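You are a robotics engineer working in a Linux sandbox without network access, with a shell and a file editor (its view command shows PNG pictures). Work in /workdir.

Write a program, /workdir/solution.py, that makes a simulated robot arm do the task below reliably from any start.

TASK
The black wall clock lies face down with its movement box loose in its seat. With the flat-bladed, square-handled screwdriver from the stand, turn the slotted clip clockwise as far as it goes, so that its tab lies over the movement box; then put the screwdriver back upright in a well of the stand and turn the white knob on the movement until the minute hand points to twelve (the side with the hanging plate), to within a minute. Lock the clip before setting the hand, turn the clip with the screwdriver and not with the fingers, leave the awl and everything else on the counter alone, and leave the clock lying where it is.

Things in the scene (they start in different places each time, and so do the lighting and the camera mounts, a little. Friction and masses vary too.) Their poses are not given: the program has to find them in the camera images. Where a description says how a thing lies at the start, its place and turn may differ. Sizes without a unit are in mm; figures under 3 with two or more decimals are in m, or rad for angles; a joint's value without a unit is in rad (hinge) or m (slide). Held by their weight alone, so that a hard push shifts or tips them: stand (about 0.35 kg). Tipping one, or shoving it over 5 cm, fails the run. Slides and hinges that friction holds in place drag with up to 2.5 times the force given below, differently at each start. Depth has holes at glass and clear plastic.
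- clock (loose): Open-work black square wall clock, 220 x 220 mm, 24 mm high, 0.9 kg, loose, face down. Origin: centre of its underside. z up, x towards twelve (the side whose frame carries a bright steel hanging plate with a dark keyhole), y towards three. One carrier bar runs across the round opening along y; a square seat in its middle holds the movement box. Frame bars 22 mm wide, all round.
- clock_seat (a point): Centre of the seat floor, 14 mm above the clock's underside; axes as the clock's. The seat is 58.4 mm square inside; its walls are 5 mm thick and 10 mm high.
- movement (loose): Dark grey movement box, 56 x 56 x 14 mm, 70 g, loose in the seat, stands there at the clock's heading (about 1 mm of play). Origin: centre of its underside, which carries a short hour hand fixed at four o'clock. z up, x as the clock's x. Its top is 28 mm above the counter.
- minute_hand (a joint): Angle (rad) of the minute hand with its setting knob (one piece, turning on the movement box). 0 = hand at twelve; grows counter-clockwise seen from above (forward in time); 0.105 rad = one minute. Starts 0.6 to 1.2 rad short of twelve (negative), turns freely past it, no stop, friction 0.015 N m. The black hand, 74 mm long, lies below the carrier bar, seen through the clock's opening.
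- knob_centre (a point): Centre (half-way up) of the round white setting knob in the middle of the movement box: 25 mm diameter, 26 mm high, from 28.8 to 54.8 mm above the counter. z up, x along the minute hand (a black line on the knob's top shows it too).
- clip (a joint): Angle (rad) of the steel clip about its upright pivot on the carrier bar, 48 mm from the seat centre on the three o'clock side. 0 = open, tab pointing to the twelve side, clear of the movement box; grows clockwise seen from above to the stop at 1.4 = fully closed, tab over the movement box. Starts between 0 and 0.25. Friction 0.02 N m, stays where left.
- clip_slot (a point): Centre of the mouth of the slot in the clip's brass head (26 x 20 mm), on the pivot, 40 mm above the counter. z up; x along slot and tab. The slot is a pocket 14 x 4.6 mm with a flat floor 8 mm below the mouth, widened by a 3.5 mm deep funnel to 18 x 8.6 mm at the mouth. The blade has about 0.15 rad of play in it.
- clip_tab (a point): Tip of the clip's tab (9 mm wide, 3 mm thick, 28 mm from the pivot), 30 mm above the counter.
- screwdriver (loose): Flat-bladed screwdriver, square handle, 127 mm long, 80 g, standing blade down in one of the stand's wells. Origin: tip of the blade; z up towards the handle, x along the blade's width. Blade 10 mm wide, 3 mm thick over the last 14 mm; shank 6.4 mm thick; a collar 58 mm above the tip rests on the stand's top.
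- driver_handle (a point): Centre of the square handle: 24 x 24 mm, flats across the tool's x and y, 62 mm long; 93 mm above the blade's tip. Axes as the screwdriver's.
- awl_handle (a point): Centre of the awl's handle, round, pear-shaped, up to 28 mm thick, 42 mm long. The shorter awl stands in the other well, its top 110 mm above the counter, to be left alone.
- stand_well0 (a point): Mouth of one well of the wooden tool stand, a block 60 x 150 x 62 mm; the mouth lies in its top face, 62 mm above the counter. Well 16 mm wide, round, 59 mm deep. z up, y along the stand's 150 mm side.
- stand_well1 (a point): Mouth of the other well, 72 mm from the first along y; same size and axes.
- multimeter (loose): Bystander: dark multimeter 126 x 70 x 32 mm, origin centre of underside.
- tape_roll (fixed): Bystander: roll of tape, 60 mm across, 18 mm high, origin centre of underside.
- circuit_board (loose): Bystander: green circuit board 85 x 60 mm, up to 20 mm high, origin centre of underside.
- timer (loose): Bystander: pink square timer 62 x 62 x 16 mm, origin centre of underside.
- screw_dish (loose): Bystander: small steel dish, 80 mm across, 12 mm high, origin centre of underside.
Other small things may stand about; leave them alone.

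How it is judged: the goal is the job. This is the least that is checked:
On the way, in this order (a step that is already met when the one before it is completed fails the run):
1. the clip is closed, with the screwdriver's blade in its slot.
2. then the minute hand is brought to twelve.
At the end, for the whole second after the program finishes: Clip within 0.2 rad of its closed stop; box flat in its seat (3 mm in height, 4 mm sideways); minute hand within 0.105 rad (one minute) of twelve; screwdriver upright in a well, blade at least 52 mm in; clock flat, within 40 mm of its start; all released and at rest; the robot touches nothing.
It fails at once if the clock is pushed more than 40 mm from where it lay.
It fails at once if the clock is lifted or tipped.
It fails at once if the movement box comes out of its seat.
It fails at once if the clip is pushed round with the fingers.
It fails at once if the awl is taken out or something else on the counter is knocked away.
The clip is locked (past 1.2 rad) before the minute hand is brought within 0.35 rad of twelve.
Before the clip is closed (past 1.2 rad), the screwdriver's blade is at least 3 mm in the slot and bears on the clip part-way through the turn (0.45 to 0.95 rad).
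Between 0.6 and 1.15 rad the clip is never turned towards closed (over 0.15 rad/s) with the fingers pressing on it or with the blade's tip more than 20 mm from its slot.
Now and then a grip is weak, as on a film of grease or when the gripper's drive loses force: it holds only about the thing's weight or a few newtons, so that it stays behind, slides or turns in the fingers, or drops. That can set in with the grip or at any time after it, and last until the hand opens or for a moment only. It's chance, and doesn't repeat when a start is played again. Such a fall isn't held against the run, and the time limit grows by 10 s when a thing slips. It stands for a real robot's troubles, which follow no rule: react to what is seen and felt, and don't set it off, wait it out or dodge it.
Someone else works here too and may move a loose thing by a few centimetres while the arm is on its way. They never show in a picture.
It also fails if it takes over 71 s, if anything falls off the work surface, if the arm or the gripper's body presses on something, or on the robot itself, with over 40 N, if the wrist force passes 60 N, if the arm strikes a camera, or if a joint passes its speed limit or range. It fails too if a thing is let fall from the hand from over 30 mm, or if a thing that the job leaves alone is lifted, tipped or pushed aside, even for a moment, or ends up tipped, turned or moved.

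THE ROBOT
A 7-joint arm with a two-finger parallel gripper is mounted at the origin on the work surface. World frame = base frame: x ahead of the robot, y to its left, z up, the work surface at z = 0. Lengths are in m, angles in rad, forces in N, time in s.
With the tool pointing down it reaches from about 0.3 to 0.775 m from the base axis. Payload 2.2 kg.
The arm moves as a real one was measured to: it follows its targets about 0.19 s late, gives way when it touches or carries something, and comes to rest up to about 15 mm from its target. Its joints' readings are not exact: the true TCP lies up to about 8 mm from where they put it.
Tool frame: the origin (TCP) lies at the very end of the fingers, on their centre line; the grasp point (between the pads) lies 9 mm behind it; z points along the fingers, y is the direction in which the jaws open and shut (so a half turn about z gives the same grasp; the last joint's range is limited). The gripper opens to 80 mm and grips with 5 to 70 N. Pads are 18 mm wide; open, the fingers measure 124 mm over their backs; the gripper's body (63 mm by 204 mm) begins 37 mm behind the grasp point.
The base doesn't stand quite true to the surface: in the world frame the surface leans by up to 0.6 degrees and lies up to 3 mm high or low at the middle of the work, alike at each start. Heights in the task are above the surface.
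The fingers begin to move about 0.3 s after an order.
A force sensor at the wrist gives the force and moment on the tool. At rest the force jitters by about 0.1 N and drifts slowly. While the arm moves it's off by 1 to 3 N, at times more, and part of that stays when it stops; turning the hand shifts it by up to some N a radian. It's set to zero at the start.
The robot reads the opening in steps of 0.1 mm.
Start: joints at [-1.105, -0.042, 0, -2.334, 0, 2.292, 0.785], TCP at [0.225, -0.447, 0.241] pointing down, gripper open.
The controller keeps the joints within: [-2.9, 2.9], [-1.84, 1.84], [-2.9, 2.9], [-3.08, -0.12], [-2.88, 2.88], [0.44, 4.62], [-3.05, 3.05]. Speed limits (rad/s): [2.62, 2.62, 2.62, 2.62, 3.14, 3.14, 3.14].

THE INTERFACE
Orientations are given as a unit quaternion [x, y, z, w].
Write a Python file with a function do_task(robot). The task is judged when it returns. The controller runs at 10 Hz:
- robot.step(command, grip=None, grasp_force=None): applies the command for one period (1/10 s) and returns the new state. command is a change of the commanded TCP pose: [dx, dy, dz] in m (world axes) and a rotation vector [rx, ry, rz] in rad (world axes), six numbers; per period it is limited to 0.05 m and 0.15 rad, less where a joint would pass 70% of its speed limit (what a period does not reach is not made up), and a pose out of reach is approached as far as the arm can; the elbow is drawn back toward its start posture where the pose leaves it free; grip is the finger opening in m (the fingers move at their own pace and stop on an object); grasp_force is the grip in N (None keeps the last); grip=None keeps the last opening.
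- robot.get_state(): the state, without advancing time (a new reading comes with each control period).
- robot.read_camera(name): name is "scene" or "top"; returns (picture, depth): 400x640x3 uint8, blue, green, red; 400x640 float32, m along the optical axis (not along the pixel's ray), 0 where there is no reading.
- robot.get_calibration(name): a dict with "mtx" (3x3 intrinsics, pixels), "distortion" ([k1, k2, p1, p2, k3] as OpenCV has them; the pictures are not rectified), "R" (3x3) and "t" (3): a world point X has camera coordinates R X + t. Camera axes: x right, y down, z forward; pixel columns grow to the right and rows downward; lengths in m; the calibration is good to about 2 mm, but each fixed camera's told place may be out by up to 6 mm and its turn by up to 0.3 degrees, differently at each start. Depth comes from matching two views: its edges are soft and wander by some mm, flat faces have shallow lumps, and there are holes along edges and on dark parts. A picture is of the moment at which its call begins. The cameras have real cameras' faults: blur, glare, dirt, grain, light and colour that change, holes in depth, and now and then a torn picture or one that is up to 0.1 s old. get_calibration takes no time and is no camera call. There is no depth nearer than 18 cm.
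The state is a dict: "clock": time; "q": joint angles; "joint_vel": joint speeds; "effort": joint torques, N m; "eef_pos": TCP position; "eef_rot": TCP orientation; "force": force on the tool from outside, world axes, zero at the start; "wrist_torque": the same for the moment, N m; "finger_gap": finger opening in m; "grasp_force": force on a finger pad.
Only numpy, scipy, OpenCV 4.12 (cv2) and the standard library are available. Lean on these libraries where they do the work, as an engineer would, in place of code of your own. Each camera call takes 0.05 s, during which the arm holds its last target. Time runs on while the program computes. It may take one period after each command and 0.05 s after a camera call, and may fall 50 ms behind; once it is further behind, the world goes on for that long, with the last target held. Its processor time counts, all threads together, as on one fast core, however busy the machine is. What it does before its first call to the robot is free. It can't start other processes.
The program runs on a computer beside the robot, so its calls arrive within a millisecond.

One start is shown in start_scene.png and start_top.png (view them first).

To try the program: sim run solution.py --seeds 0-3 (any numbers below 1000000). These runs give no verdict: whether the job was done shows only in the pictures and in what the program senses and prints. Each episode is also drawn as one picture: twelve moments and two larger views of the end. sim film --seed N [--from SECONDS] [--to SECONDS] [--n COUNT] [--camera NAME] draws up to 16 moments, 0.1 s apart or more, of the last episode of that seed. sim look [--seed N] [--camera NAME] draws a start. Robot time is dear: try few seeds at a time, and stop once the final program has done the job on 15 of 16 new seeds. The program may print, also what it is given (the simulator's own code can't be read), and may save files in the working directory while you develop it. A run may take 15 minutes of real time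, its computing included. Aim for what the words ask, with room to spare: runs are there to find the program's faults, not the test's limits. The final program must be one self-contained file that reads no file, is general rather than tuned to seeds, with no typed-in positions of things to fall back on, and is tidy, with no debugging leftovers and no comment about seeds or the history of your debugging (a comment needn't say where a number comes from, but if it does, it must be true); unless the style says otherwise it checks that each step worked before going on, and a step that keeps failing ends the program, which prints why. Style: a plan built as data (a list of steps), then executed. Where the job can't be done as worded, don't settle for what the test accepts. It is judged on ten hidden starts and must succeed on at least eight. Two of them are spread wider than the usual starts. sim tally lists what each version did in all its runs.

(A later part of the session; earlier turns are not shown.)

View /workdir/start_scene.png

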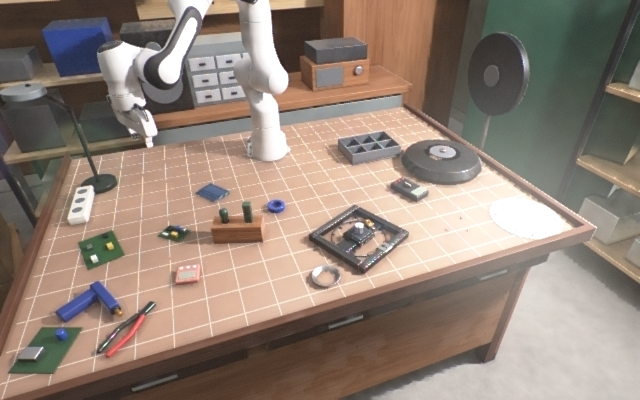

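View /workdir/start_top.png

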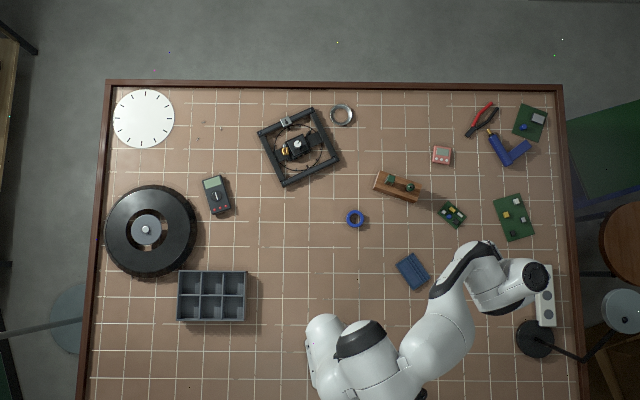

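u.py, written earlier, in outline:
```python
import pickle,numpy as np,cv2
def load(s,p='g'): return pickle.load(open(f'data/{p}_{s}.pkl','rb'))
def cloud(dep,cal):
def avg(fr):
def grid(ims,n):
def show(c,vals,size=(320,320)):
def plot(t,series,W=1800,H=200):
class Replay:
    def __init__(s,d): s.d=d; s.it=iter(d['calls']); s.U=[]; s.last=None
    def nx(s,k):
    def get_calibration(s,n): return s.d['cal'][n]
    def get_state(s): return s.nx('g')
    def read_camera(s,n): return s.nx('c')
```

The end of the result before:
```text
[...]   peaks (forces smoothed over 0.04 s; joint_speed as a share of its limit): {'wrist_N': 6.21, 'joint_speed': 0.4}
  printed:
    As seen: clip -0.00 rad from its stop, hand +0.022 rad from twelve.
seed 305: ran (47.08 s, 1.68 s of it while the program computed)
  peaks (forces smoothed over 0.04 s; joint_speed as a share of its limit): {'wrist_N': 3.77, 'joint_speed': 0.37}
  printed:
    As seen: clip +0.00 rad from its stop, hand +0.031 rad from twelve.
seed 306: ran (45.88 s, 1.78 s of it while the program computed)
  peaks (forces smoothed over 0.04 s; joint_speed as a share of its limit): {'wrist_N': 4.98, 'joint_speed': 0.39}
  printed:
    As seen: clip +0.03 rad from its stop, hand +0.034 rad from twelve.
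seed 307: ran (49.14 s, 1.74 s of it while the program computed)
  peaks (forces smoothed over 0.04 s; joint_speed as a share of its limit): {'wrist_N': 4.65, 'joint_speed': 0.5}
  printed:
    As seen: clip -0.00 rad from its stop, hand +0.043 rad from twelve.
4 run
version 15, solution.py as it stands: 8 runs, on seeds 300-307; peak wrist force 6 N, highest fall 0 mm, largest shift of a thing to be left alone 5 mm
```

```bash
cd /workdir; cat > v17.py <<'E'
from u import *
for p,ss in(('k',(0,1,4,5,6,7,8,9,10,11)),('r',(16,17))):
  for s in ss:
    S=load(s,p)['steps'];out=[]
    held=[x for x in S if x[4][1]<-.05 and x[4][2]<.064]
    for seg in ([x for x in held if x[0]['clock']<20],[x for x in held if x[0]['clock']>20]):
        x=max(seg[:-1],key=lambda x:np.linalg.norm(x[3][:2]));P=np.array([x[4] for x in seg]);out+=[x[3][:3].round(1),round(x[4][2]*1e3),(np.ptp(P,axis=0)[:2]*1e3).round(1),'|']
    print(s,*out)
E
python3 v17.py; sim film --seed 301 --from 0 --to 54 --n 4 --camera scene; python3 -c "
import cv2,glob,os;f=max(glob.glob('pics/*'),key=os.path.getmtime);print(f,cv2.imread(f).shape)"
```

```text
0 [-0.7 -0.5 -1.7] 24 [0.5 1. ] | [-0.9 -0.3 -0.7] 26 [1.9 0.7] |
1 [-0.2 -0.3 -2.1] 12 [0.6 0.9] | [-0.7 -0.5  1. ] 42 [1.5 0.6] |
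4 [-1.3  0.1 -1.2] 23 [0.7 1. ] | [ 0.4 -0.6  0.4] 60 [1.5 0.6] |
5 [ 1.2 -0.2 -1.3] 24 [0.5 0.9] | [-0.5 -0.4  0.3] 63 [1.5 0.9] |
6 [-0.  -0.6 -1.7] 12 [0.7 0.8] | [ 0.5 -1.  -0. ] 40 [1.9 2. ] |
7 [-0.6  0.4 -1.8] 11 [0.8 1. ] | [ 0.9 -0.2  0.2] 19 [2.2 0.7] |
8 [ 0.   0.6 -0.6] 35 [0.9 0.9] | [ 1.4 -0.2  0.3] 13 [1.6 0.9] |
9 [ 1.1 -0.5 -1.5] 21 [1.2 1. ] | [1.  1.  0.6] 41 [2.6 1.2] |
10 [ 0.8 -0.5 -0.8] 34 [1.  1.1] | [ 1.3 -0.1  0.1] 19 [1.7 1. ] |
11 [-0.2 -0.7 -0.8] 49 [1.  0.8] | [ 0.8 -0.4  0.1] 17 [2.6 1. ] |
16 [-0.4 -0.7 -0.9] 14 [1.9 0.9] | [-0.3 -0.7  0.7] 47 [4.1 1.2] |
17 [-0.4  1.2 -0. ] 51 [0.7 1.6] | [ 0.8 -0.   0.7] 41 [2.1 1.2] |
picture: /workdir/pics/part_0_301.png
pics/part_0_301.png (900, 1200, 3)
```

```bash
cd /workdir; for s in 300 301 302 303 304 305 306 307; do sim film --seed $s --from 0 --to 43 --n 4 --camera scene >/dev/null; done; sim film --seed 301 --from 0 --to 54 --n 4 --camera scene; cat > v18.py <<'E'
from u import *
import glob,os
ims=[]
for s in range(300,308):
    im=cv2.imread(max(glob.glob(f'pics/part_*_{s}.png'),key=os.path.getmtime));h,w=im.shape[0]//2,600
    F=[im[y*h:(y+1)*h,x*w:(x+1)*w].astype('f4') for y in(0,1) for x in(0,1)]
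    sl=np.s_[170:330,110:350]
    ims+=[cv2.resize(x[sl].clip(0,255).astype('u1'),None,fx=2,fy=2,interpolation=2) for x in(F[0],128+2*(F[3]*F[0][sl].mean()/F[3][sl].mean()-F[0]))]
cv2.imwrite('a.png',grid(ims,4))
E
python3 v18.py
```

View /workdir/a.png

```text
picture: /workdir/pics/part_9_301.png
```

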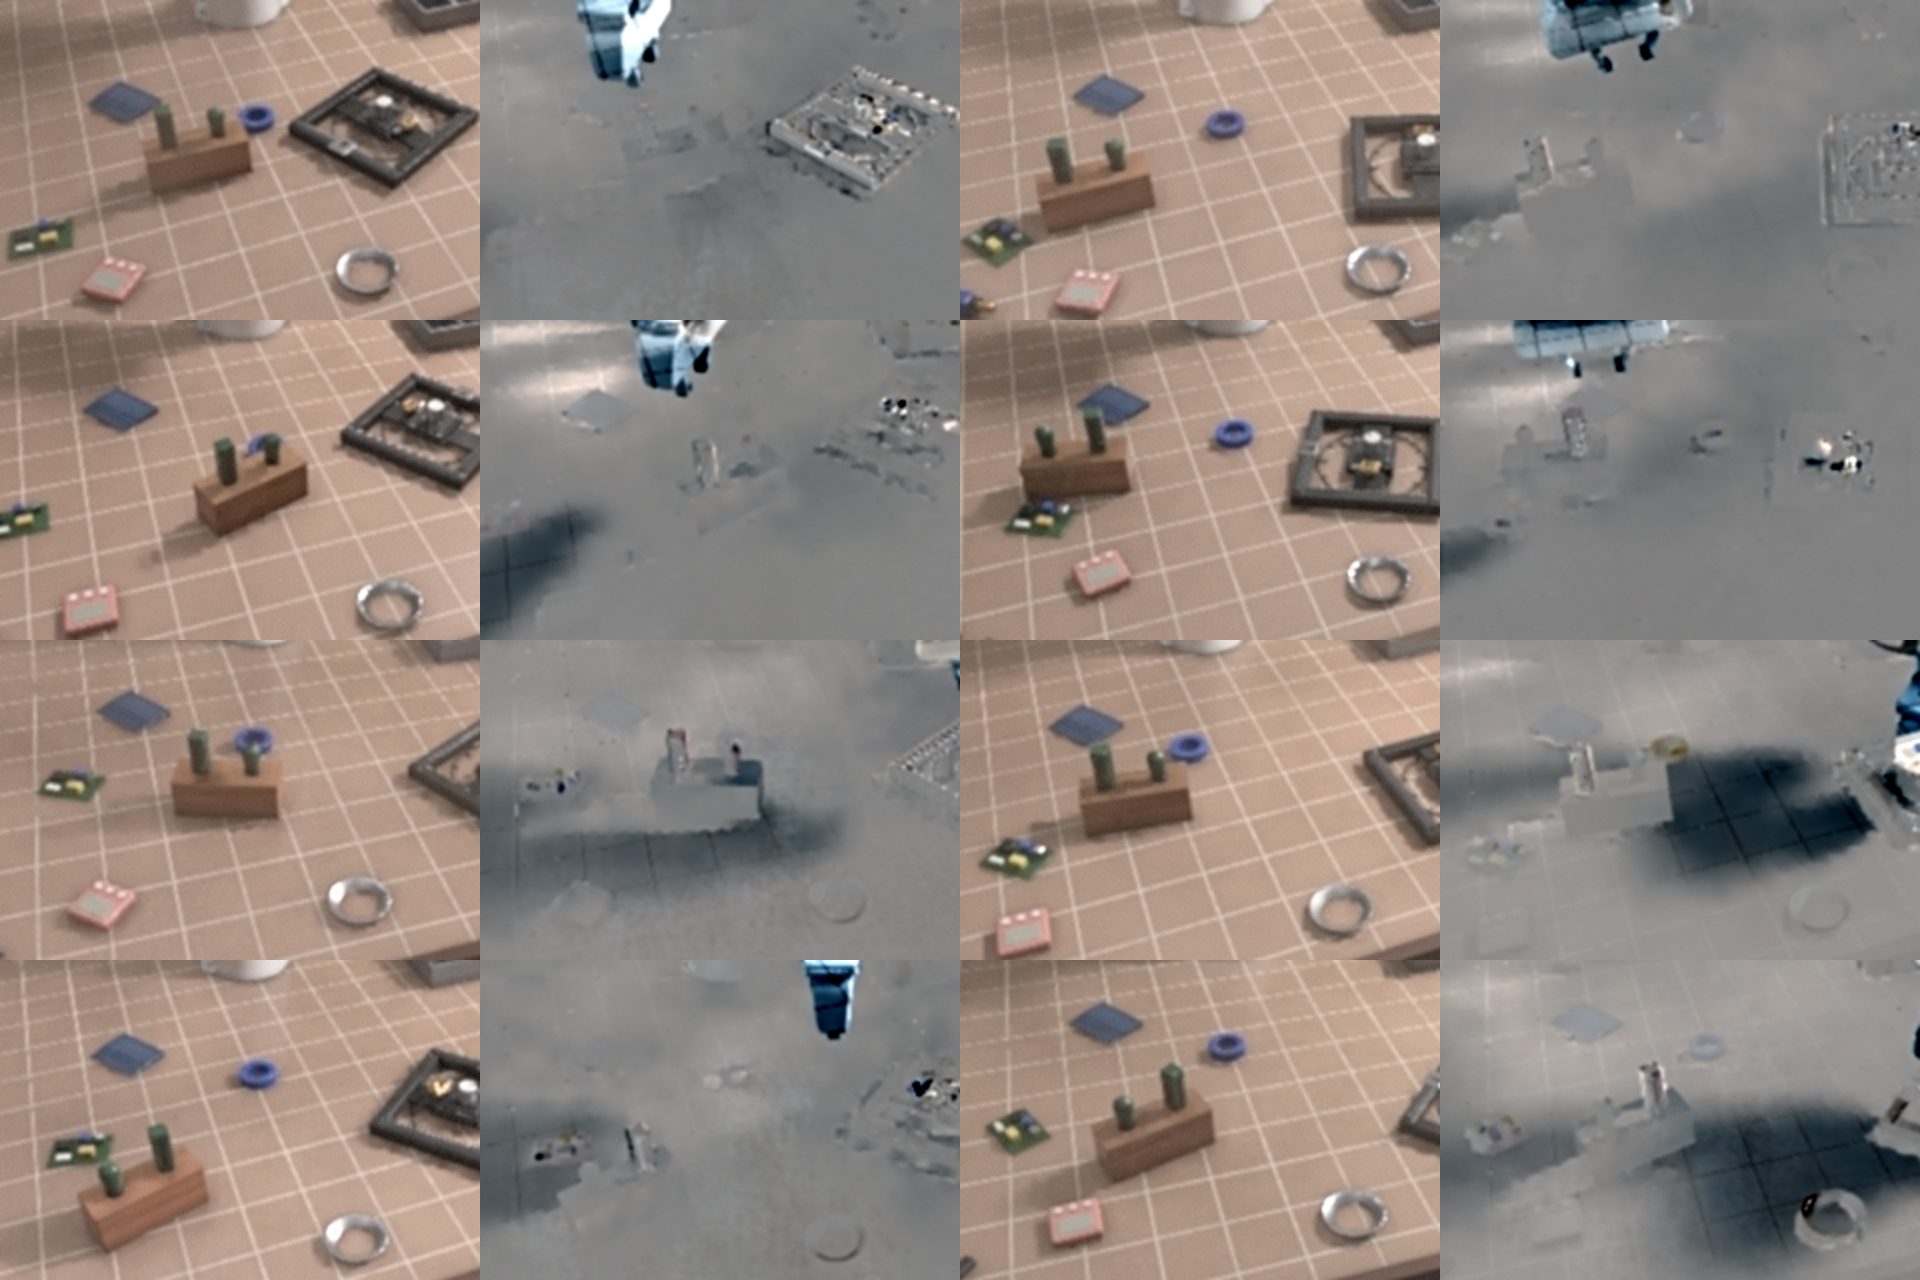

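```bash
cd /workdir; sim run solution.py --seeds 308-311 | grep -v drawn; sim run solution.py --seeds 312-315 | grep -v drawn; sim tally | tail -1; cat > v19.py <<'E'
from u import *
import glob
ims=[]
for s in range(300,316):
    im=cv2.imread(glob.glob(f'pics/film_*_{s}.png')[0])[675:]
    a=cv2.resize(im[110:300,170:340],None,fx=2,fy=2,interpolation=2);b=cv2.resize(im[140:330,735:885],None,fx=2,fy=2,interpolation=2)
    x=np.hstack([a,b]);cv2.putText(x,str(s),(5,20),0,.7,(0,0,255),2);ims.append(x)
cv2.imwrite('a.png',grid(ims[:9],3));cv2.imwrite('b.png',grid(ims[9:],3))
E
python3 v19.py
```

View /workdir/a.png

View /workdir/b.png

```text
seed 308: ran (44.38 s, 1.77 s of it while the program computed)
  peaks (forces smoothed over 0.04 s; joint_speed as a share of its limit): {'wrist_N': 6.43, 'joint_speed': 0.39}
  printed:
    As seen: clip +0.04 rad from its stop, hand +0.030 rad from twelve.
seed 309: ran (51.33 s, 1.63 s of it while the program computed)
  peaks (forces smoothed over 0.04 s; joint_speed as a share of its limit): {'wrist_N': 7.06, 'joint_speed': 0.46}
  printed:
    As seen: clip +0.01 rad from its stop, hand +0.008 rad from twelve.
seed 310: ran (46.42 s, 1.72 s of it while the program computed)
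  peaks (forces smoothed over 0.04 s; joint_speed as a share of its limit): {'wrist_N': 4.39, 'joint_speed': 0.42}
  printed:
    As seen: clip -0.01 rad from its stop, hand +0.033 rad from twelve.
seed 311: ran (45.13 s, 1.73 s of it while the program computed)
  peaks (forces smoothed over 0.04 s; joint_speed as a share of its limit): {'wrist_N': 4.77, 'joint_speed': 0.39}
  printed:
    As seen: clip -0.01 rad from its stop, hand +0.019 rad from twelve.
4 run
seed 312: ran (44.16 s, 1.46 s of it while the program computed)
  peaks (forces smoothed over 0.04 s; joint_speed as a share of its limit): {'wrist_N': 4.43, 'joint_speed': 0.37}
  printed:
    As seen: clip -0.00 rad from its stop, hand +0.020 rad from twelve.
seed 313: ran (54.12 s, 2.32 s of it while the program computed)
  peaks (forces smoothed over 0.04 s; joint_speed as a share of its limit): {'wrist_N': 7.38, 'joint_speed': 0.49}
  printed:
    As seen: clip +0.00 rad from its stop, hand +0.012 rad from twelve.
seed 314: ran (45.3 s, 1.6 s of it while the program computed)
  peaks (forces smoothed over 0.04 s; joint_speed as a share of its limit): {'wrist_N': 4.47, 'joint_speed': 0.46}
  printed:
    As seen: clip -0.02 rad from its stop, hand +0.051 rad from twelve.
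seed 315: ran (45.55 s, 1.45 s of it while the program computed)
  peaks (forces smoothed over 0.04 s; joint_speed as a share of its limit): {'wrist_N': 5.09, 'joint_speed': 0.43}
  printed:
    As seen: clip -0.03 rad from its stop, hand +0.026 rad from twelve.
4 run
version 15, solution.py as it stands: 16 runs, on seeds 300-315; peak wrist force 7 N, highest fall 0 mm, largest shift of a thing to be left alone 5 mm
```

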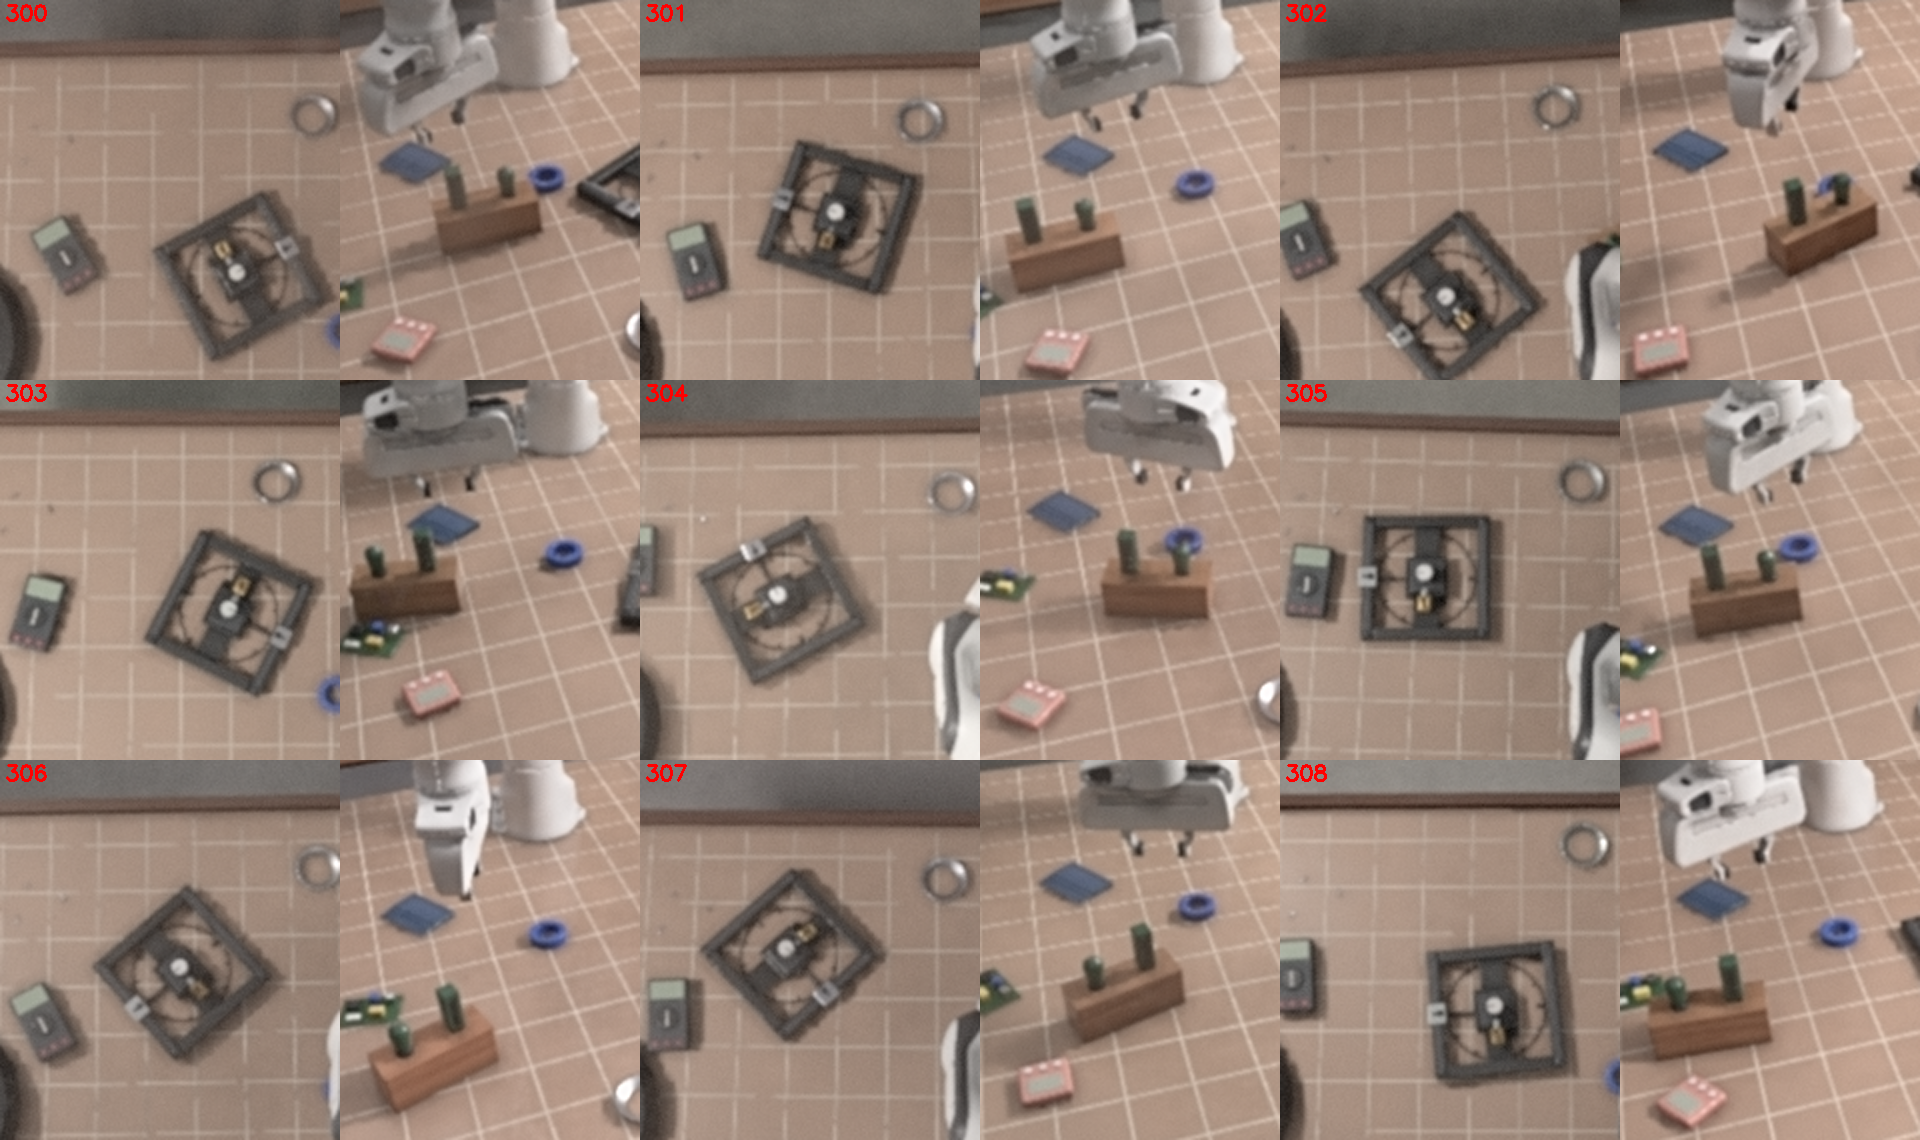

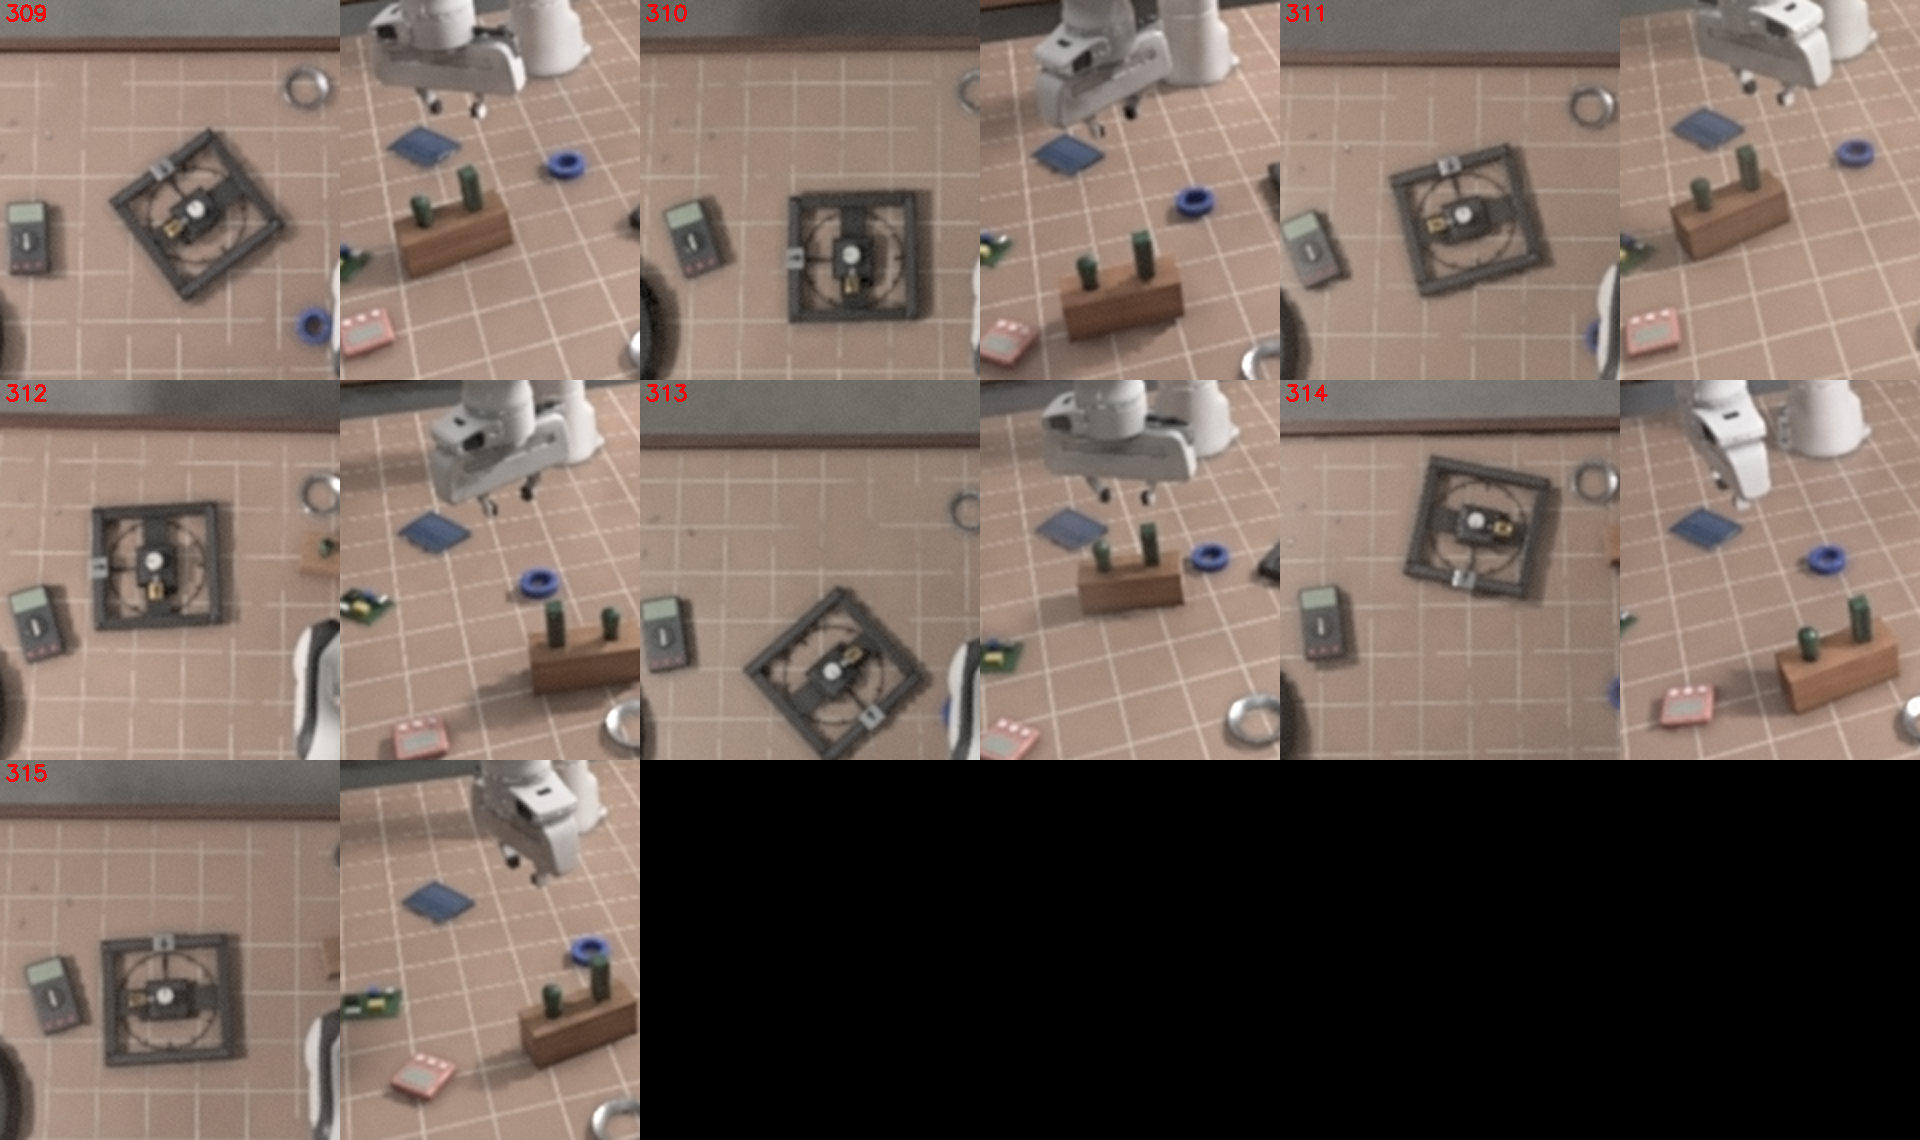

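```bash
cd /workdir; grep -nE 'DBG|seed|pickle|open\(|[^.]log\(' solution.py; grep -n 'print(\|^import\|^from' solution.py; python3 - <<'E'
import re
s=open('solution.py').read()
print([n for n in set(re.findall(r'def (\w+)',s)+re.findall(r'\b[A-Z_]{3,}\b',s)) if len(re.findall(r'\b'+n+r'\b',s))<2])
E
mkdir -p dev && mv $(ls *.py *.sh *.npy *.log a.png b.png c.png t?.png all_*.png | grep -v '^solution.py$') data keep dev/; ls; sim tally | tail -1
```

```text
8:from collections import Counter
9:from collections.abc import Callable
10:from dataclasses import dataclass
11:from functools import partial
12:from itertools import product
14:import cv2
15:import numpy as np
16:from scipy import ndimage
17:from scipy.spatial.transform import Rotation
1311:            print("No time is left to check the minute hand.")
1318:        print(f"As seen: clip {TAB_CLOSED - self.tab:+.2f} rad from its stop, hand {minute:+.3f} rad from twelve.")
1367:                print(f"Giving up: '{step.name}' failed {step.tries} times, at last because {trouble}.")
1369:            print(f"'{step.name}' failed: {trouble}.")
['LUT', 'TM_CCORR_NORMED', 'TCP', 'do_task', 'INTER_AREA', 'INTER_LINEAR', 'PID', 'BORDER_REPLICATE', 'TM_CCORR']
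dev
pics
solution.py
start_scene.png
start_top.png
version 15, solution.py as it stands: 16 runs, on seeds 300-315; peak wrist force 7 N, highest fall 0 mm, largest shift of a thing to be left alone 5 mm
```

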